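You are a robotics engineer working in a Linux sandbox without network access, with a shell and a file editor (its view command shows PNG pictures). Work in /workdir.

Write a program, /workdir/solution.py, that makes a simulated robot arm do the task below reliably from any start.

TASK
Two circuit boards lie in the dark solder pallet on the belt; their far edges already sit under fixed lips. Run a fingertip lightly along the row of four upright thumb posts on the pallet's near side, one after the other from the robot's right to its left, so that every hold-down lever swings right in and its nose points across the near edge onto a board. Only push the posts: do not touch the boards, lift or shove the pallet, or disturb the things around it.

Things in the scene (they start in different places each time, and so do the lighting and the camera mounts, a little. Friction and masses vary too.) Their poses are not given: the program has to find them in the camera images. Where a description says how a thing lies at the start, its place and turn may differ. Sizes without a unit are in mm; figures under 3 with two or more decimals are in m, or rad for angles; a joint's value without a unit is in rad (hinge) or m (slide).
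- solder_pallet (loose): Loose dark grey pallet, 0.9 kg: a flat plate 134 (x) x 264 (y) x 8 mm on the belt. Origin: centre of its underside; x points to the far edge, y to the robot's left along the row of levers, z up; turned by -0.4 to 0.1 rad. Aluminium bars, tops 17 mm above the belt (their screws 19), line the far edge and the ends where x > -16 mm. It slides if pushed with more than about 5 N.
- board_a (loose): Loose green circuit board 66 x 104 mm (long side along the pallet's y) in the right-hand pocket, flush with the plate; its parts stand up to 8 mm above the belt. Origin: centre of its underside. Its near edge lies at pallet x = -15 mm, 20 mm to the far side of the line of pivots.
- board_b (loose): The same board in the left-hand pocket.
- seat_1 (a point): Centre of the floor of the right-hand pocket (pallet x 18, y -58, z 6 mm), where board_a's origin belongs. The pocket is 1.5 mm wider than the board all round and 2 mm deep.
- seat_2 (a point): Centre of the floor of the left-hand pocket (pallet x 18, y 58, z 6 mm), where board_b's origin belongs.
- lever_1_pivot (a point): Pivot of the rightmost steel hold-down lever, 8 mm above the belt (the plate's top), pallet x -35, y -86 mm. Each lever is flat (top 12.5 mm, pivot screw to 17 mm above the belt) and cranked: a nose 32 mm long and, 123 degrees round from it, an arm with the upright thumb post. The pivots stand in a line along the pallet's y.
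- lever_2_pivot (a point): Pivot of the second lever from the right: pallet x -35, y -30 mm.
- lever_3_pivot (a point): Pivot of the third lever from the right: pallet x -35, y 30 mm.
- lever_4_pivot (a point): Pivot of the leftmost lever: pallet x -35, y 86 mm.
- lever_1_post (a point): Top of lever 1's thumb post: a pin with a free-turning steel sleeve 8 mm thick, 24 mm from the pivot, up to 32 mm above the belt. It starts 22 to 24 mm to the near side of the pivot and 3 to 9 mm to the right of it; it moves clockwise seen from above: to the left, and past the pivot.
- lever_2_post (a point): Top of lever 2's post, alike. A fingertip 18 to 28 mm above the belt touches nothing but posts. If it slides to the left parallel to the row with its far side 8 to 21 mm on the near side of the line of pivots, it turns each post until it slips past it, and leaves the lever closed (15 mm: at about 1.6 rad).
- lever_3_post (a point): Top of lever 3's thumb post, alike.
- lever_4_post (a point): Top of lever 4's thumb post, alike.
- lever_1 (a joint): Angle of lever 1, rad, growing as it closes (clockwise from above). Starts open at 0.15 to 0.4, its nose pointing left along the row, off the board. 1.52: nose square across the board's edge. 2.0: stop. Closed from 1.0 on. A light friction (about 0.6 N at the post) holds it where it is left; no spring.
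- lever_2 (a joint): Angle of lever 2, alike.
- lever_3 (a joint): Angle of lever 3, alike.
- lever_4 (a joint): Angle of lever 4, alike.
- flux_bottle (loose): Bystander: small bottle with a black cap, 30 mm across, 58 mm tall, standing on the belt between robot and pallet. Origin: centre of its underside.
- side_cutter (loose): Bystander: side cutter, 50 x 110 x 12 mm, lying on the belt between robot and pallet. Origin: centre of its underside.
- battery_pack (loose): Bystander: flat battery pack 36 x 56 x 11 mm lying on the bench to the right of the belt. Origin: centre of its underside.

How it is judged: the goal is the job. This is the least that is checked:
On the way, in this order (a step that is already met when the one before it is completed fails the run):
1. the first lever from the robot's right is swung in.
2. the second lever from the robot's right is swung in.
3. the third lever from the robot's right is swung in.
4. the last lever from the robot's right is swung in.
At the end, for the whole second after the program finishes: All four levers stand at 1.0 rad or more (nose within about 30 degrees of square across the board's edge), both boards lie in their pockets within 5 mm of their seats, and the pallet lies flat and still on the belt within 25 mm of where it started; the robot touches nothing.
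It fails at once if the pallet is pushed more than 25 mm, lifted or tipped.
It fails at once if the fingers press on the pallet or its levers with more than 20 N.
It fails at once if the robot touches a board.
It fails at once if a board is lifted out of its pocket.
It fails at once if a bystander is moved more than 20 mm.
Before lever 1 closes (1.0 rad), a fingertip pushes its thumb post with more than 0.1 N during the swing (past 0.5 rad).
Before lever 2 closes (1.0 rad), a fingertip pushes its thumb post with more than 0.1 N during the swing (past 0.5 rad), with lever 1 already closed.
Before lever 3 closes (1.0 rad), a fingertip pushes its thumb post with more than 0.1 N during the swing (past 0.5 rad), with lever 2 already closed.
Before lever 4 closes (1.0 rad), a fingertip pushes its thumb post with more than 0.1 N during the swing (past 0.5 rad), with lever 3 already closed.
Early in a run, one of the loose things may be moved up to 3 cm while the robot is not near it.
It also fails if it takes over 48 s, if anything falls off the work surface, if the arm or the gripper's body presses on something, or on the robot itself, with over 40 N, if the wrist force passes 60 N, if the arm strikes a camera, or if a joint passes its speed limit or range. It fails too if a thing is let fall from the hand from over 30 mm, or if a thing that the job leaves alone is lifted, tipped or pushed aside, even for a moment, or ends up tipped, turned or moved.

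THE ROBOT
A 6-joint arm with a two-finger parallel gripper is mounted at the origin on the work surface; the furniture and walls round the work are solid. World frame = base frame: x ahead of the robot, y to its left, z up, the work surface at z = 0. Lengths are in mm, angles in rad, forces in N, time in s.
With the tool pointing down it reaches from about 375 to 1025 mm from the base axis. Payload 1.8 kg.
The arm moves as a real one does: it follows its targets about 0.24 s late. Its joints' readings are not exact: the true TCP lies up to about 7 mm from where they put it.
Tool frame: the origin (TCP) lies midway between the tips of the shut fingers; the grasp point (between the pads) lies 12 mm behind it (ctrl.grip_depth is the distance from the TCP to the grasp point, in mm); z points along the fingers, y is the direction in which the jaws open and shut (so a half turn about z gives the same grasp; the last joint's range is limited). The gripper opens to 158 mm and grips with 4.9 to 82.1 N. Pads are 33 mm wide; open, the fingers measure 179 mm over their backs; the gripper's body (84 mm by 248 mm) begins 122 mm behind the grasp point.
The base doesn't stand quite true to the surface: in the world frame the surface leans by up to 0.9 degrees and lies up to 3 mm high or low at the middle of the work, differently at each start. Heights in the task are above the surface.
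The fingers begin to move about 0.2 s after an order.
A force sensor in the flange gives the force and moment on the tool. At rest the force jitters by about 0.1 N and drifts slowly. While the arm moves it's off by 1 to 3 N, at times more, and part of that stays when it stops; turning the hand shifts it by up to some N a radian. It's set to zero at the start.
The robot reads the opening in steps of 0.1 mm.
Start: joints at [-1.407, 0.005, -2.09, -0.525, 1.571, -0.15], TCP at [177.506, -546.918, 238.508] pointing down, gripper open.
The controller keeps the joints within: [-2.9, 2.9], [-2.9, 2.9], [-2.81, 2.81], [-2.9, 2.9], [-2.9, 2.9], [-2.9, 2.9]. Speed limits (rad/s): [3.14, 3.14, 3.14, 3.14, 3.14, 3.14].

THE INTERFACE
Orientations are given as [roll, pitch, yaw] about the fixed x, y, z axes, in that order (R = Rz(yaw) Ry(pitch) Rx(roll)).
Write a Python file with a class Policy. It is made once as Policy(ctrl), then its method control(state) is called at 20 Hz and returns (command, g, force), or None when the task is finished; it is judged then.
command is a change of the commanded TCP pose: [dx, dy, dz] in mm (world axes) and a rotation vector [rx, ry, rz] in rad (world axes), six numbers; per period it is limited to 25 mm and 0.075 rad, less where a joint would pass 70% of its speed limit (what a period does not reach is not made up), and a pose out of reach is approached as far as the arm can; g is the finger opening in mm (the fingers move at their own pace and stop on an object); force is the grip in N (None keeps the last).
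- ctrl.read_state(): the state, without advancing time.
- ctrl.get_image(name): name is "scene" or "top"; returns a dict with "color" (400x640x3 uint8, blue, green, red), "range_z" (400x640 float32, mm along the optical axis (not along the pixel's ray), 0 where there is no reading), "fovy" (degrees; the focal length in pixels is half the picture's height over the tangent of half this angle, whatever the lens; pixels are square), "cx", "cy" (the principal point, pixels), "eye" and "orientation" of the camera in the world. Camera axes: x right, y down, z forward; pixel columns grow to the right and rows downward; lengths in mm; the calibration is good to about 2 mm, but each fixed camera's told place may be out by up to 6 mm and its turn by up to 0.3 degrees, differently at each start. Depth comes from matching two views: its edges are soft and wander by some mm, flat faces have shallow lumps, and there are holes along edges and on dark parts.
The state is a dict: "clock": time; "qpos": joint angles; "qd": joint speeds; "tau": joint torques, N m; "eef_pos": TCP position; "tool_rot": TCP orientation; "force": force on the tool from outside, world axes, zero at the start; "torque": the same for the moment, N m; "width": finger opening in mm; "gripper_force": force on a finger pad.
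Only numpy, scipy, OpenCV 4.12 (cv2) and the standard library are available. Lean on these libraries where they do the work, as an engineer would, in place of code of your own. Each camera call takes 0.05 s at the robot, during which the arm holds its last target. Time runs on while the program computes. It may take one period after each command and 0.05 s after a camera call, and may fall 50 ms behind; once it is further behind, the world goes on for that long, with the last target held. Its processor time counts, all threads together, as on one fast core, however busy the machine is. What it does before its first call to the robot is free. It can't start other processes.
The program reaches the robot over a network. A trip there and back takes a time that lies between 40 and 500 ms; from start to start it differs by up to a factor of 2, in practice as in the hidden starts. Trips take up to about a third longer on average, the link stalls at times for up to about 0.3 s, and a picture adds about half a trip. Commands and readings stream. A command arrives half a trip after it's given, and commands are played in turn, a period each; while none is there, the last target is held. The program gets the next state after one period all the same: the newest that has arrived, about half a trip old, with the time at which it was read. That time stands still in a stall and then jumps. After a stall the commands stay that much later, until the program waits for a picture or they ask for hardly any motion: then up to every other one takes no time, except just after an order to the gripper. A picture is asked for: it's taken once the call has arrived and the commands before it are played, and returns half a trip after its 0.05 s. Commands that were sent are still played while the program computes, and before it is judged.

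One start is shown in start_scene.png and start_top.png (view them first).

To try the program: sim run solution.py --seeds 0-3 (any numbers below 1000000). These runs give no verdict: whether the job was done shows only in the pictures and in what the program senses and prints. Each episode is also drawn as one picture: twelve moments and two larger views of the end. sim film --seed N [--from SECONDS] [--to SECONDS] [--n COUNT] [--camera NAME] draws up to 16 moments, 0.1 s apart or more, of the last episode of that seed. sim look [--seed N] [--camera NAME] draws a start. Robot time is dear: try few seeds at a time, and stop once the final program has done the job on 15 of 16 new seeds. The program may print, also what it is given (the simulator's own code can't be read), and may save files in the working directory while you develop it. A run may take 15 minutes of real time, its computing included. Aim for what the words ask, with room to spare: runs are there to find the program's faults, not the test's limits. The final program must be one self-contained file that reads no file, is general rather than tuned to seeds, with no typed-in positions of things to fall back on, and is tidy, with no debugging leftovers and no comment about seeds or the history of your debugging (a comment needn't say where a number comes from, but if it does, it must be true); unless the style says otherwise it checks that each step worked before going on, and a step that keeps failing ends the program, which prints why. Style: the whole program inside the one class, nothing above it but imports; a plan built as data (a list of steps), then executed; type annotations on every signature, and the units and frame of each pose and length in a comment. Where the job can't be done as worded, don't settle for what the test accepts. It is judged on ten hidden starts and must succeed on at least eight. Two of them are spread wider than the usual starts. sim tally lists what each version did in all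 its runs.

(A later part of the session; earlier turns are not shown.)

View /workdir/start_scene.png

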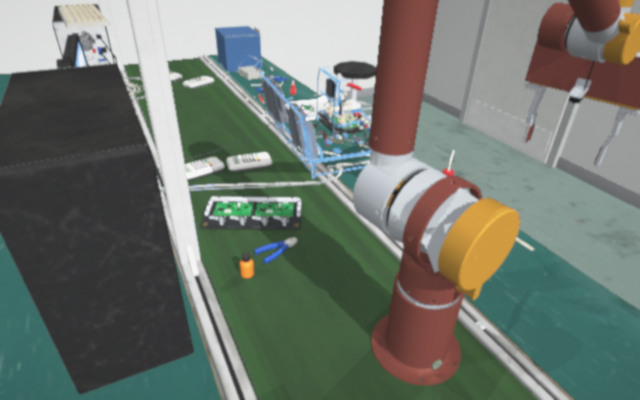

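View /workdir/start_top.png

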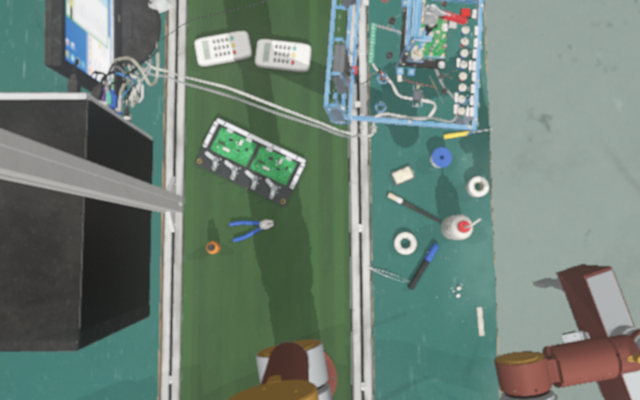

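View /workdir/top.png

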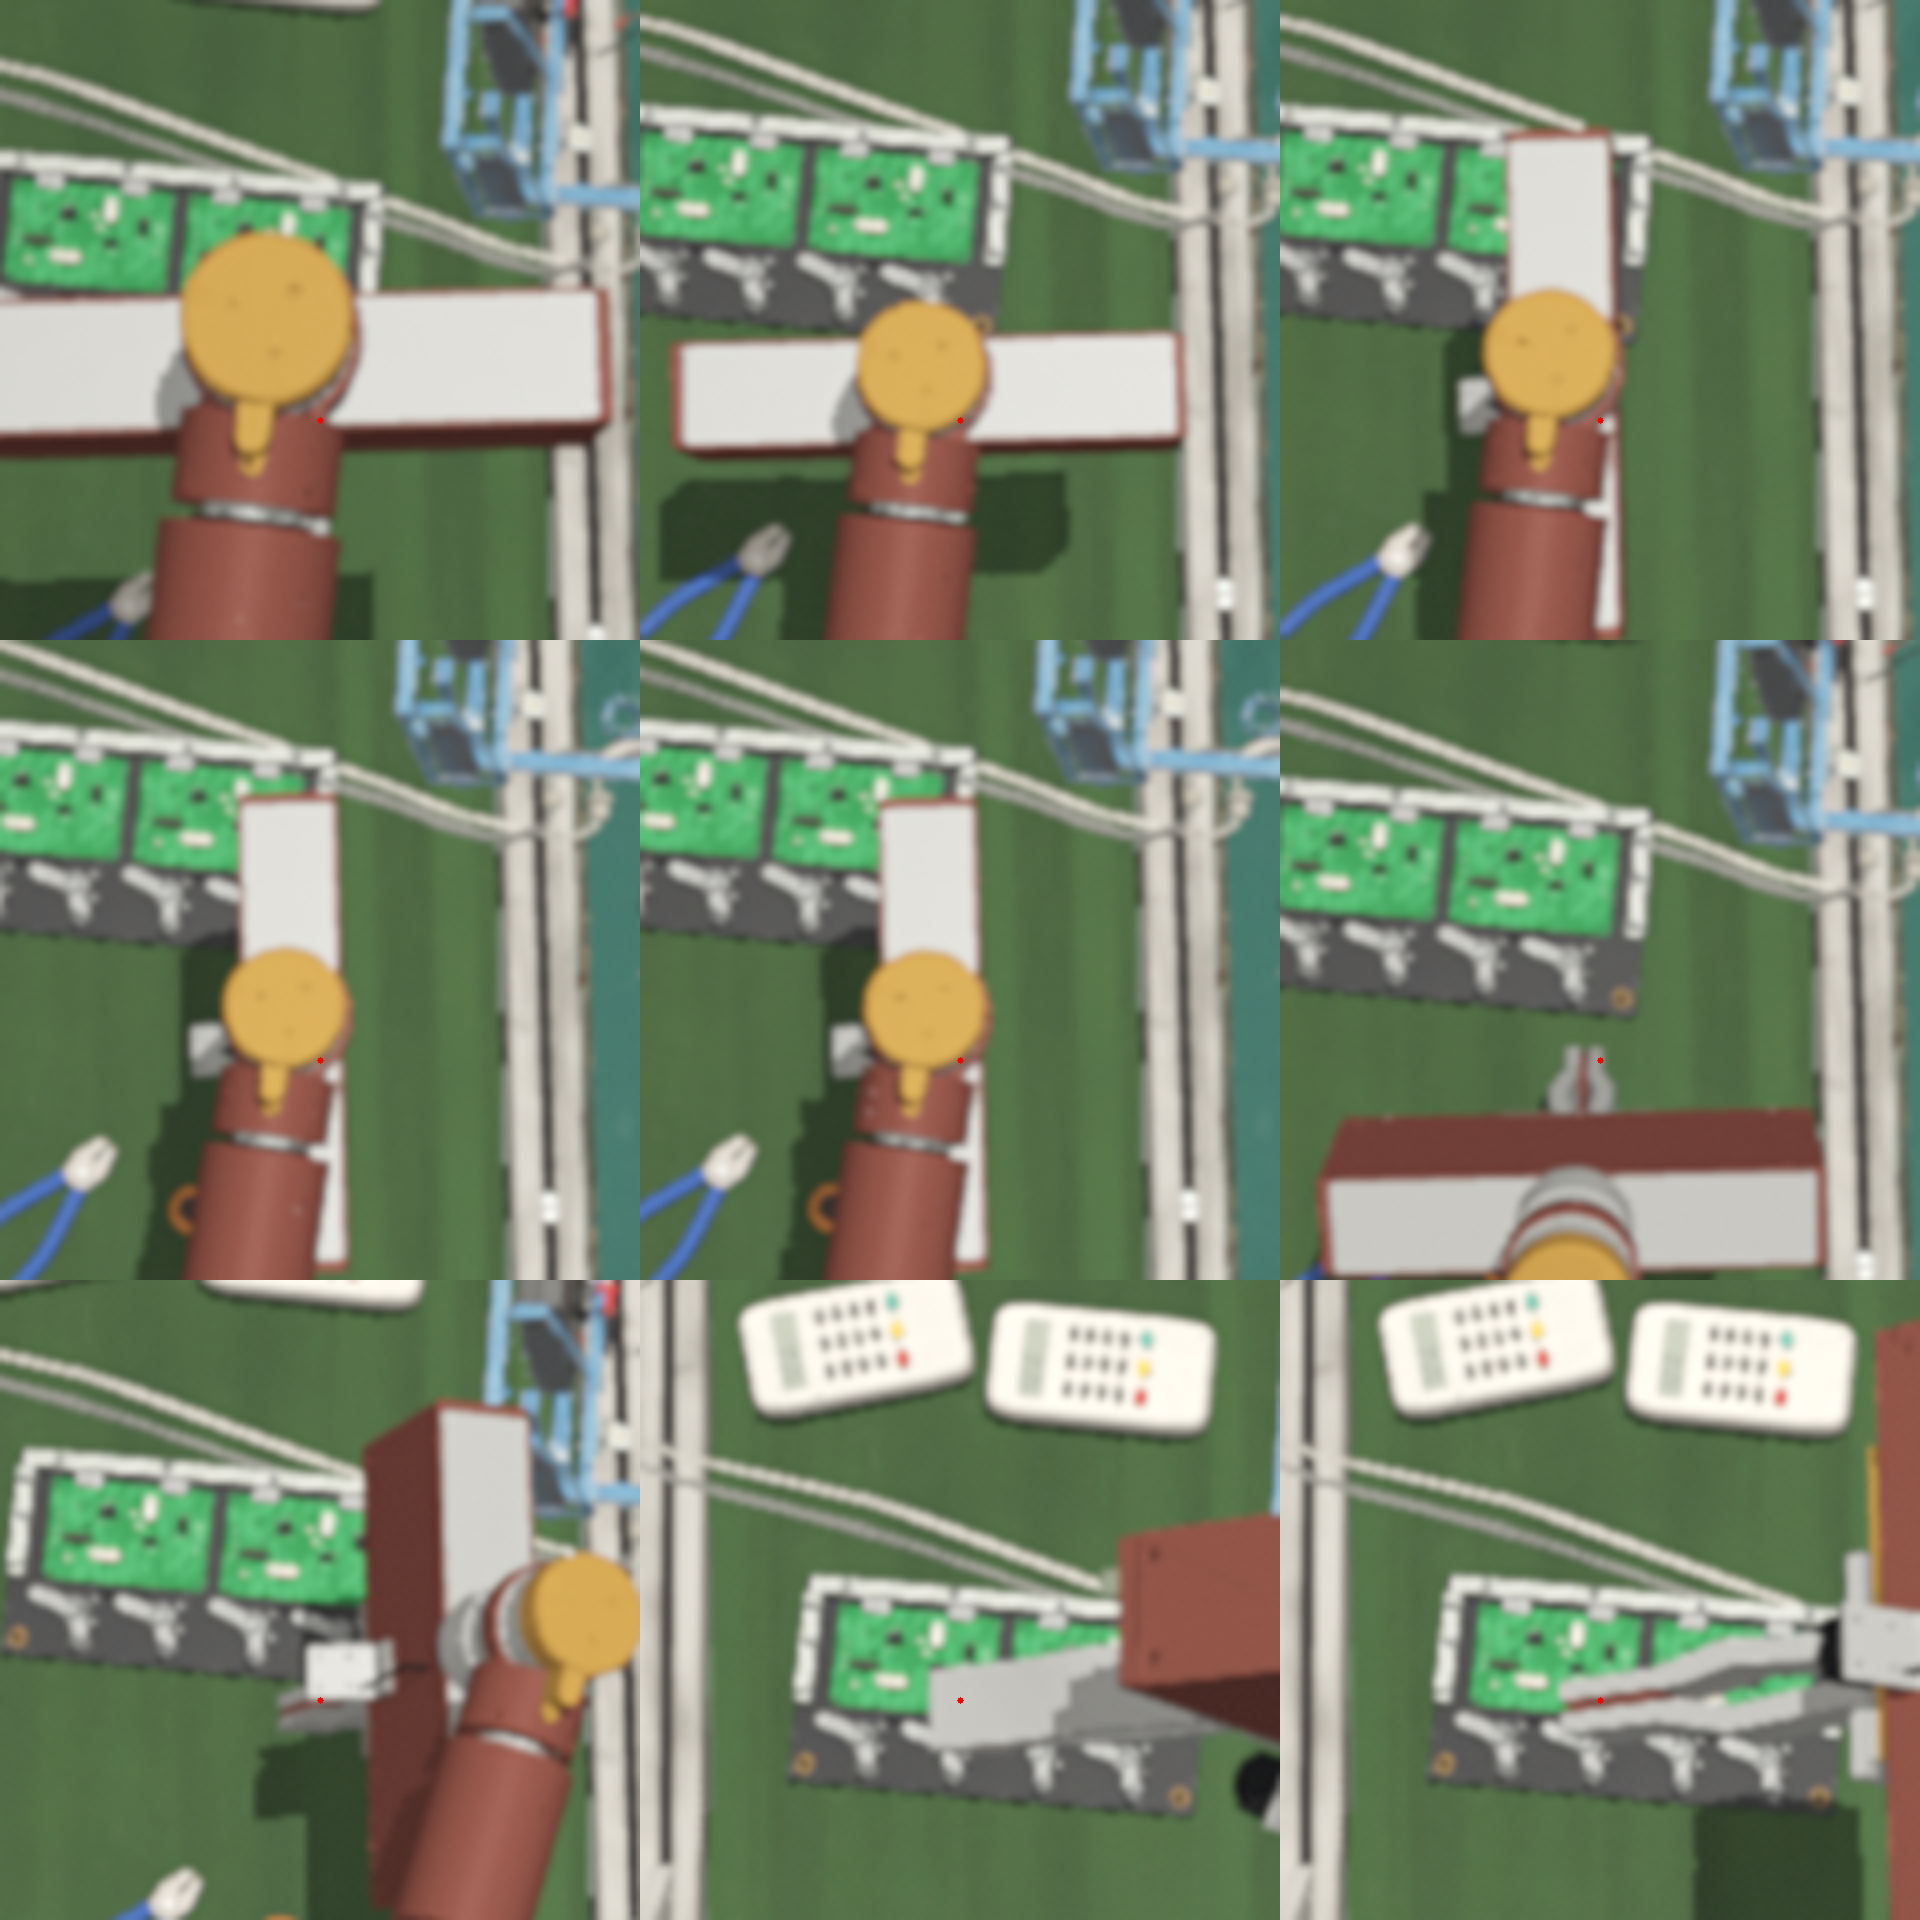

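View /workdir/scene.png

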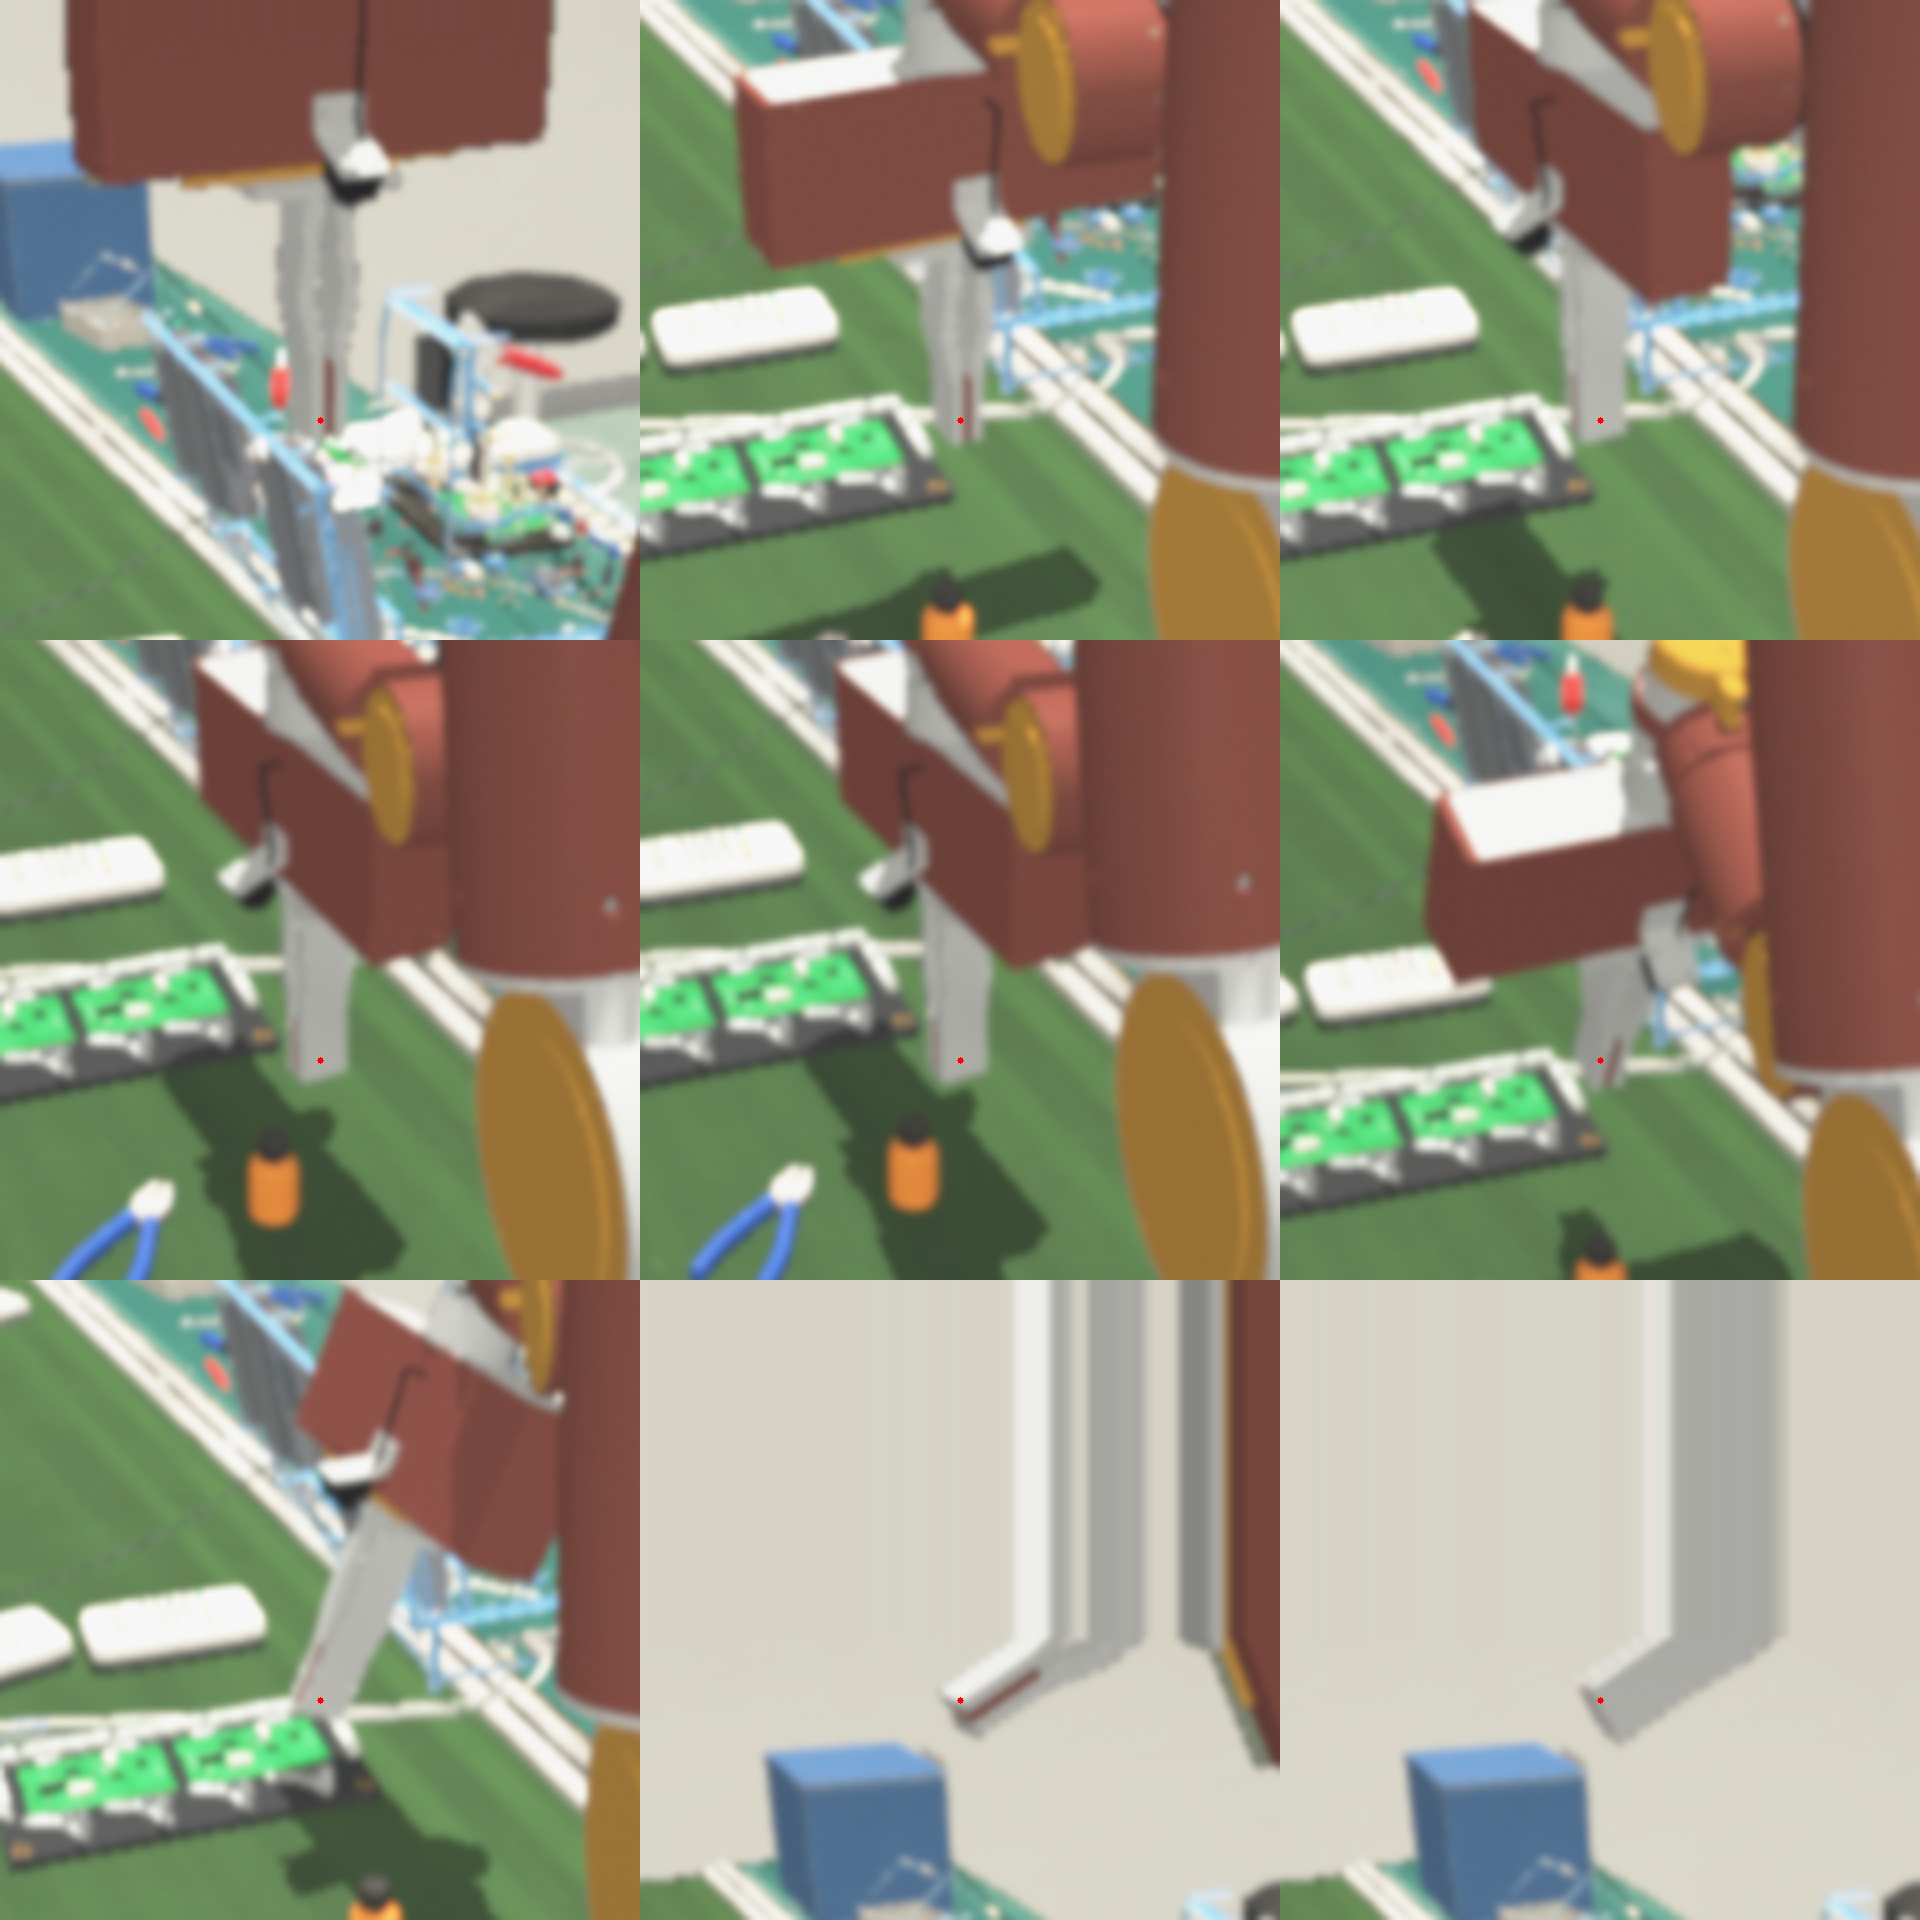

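```bash
cd /workdir; time (for s in $(seq 4 33); do sim look --seed $s --camera top; done | tail -3); ls pics | head -40; sim tally
```

```text
picture: /workdir/pics/look_28.png
picture: /workdir/pics/look_29.png
picture: /workdir/pics/look_30.png
film_5_1.png
look_1.png
look_10.png
look_11.png
look_12.png
look_13.png
look_14.png
look_15.png
look_16.png
look_17.png
look_18.png
look_19.png
look_2.png
look_20.png
look_21.png
look_22.png
look_23.png
look_24.png
look_25.png
look_26.png
look_27.png
look_28.png
look_29.png
look_3.png
look_30.png
look_4.png
look_5.png
look_6.png
look_7.png
look_8.png
look_9.png
version 1, probe.py: 4 runs, on seeds 0-3; peak wrist force 2 N, highest fall 0 mm, largest shift of a thing to be left alone 0 mm
version 2, probe2.py: 1 runs, on seeds 1; peak wrist force 47 N, highest fall 0 mm, largest shift of a thing to be left alone 0 mm
The program as it stands hasn't run.

real	4m49.230s
user	0m2.008s
sys	0m1.154s
```

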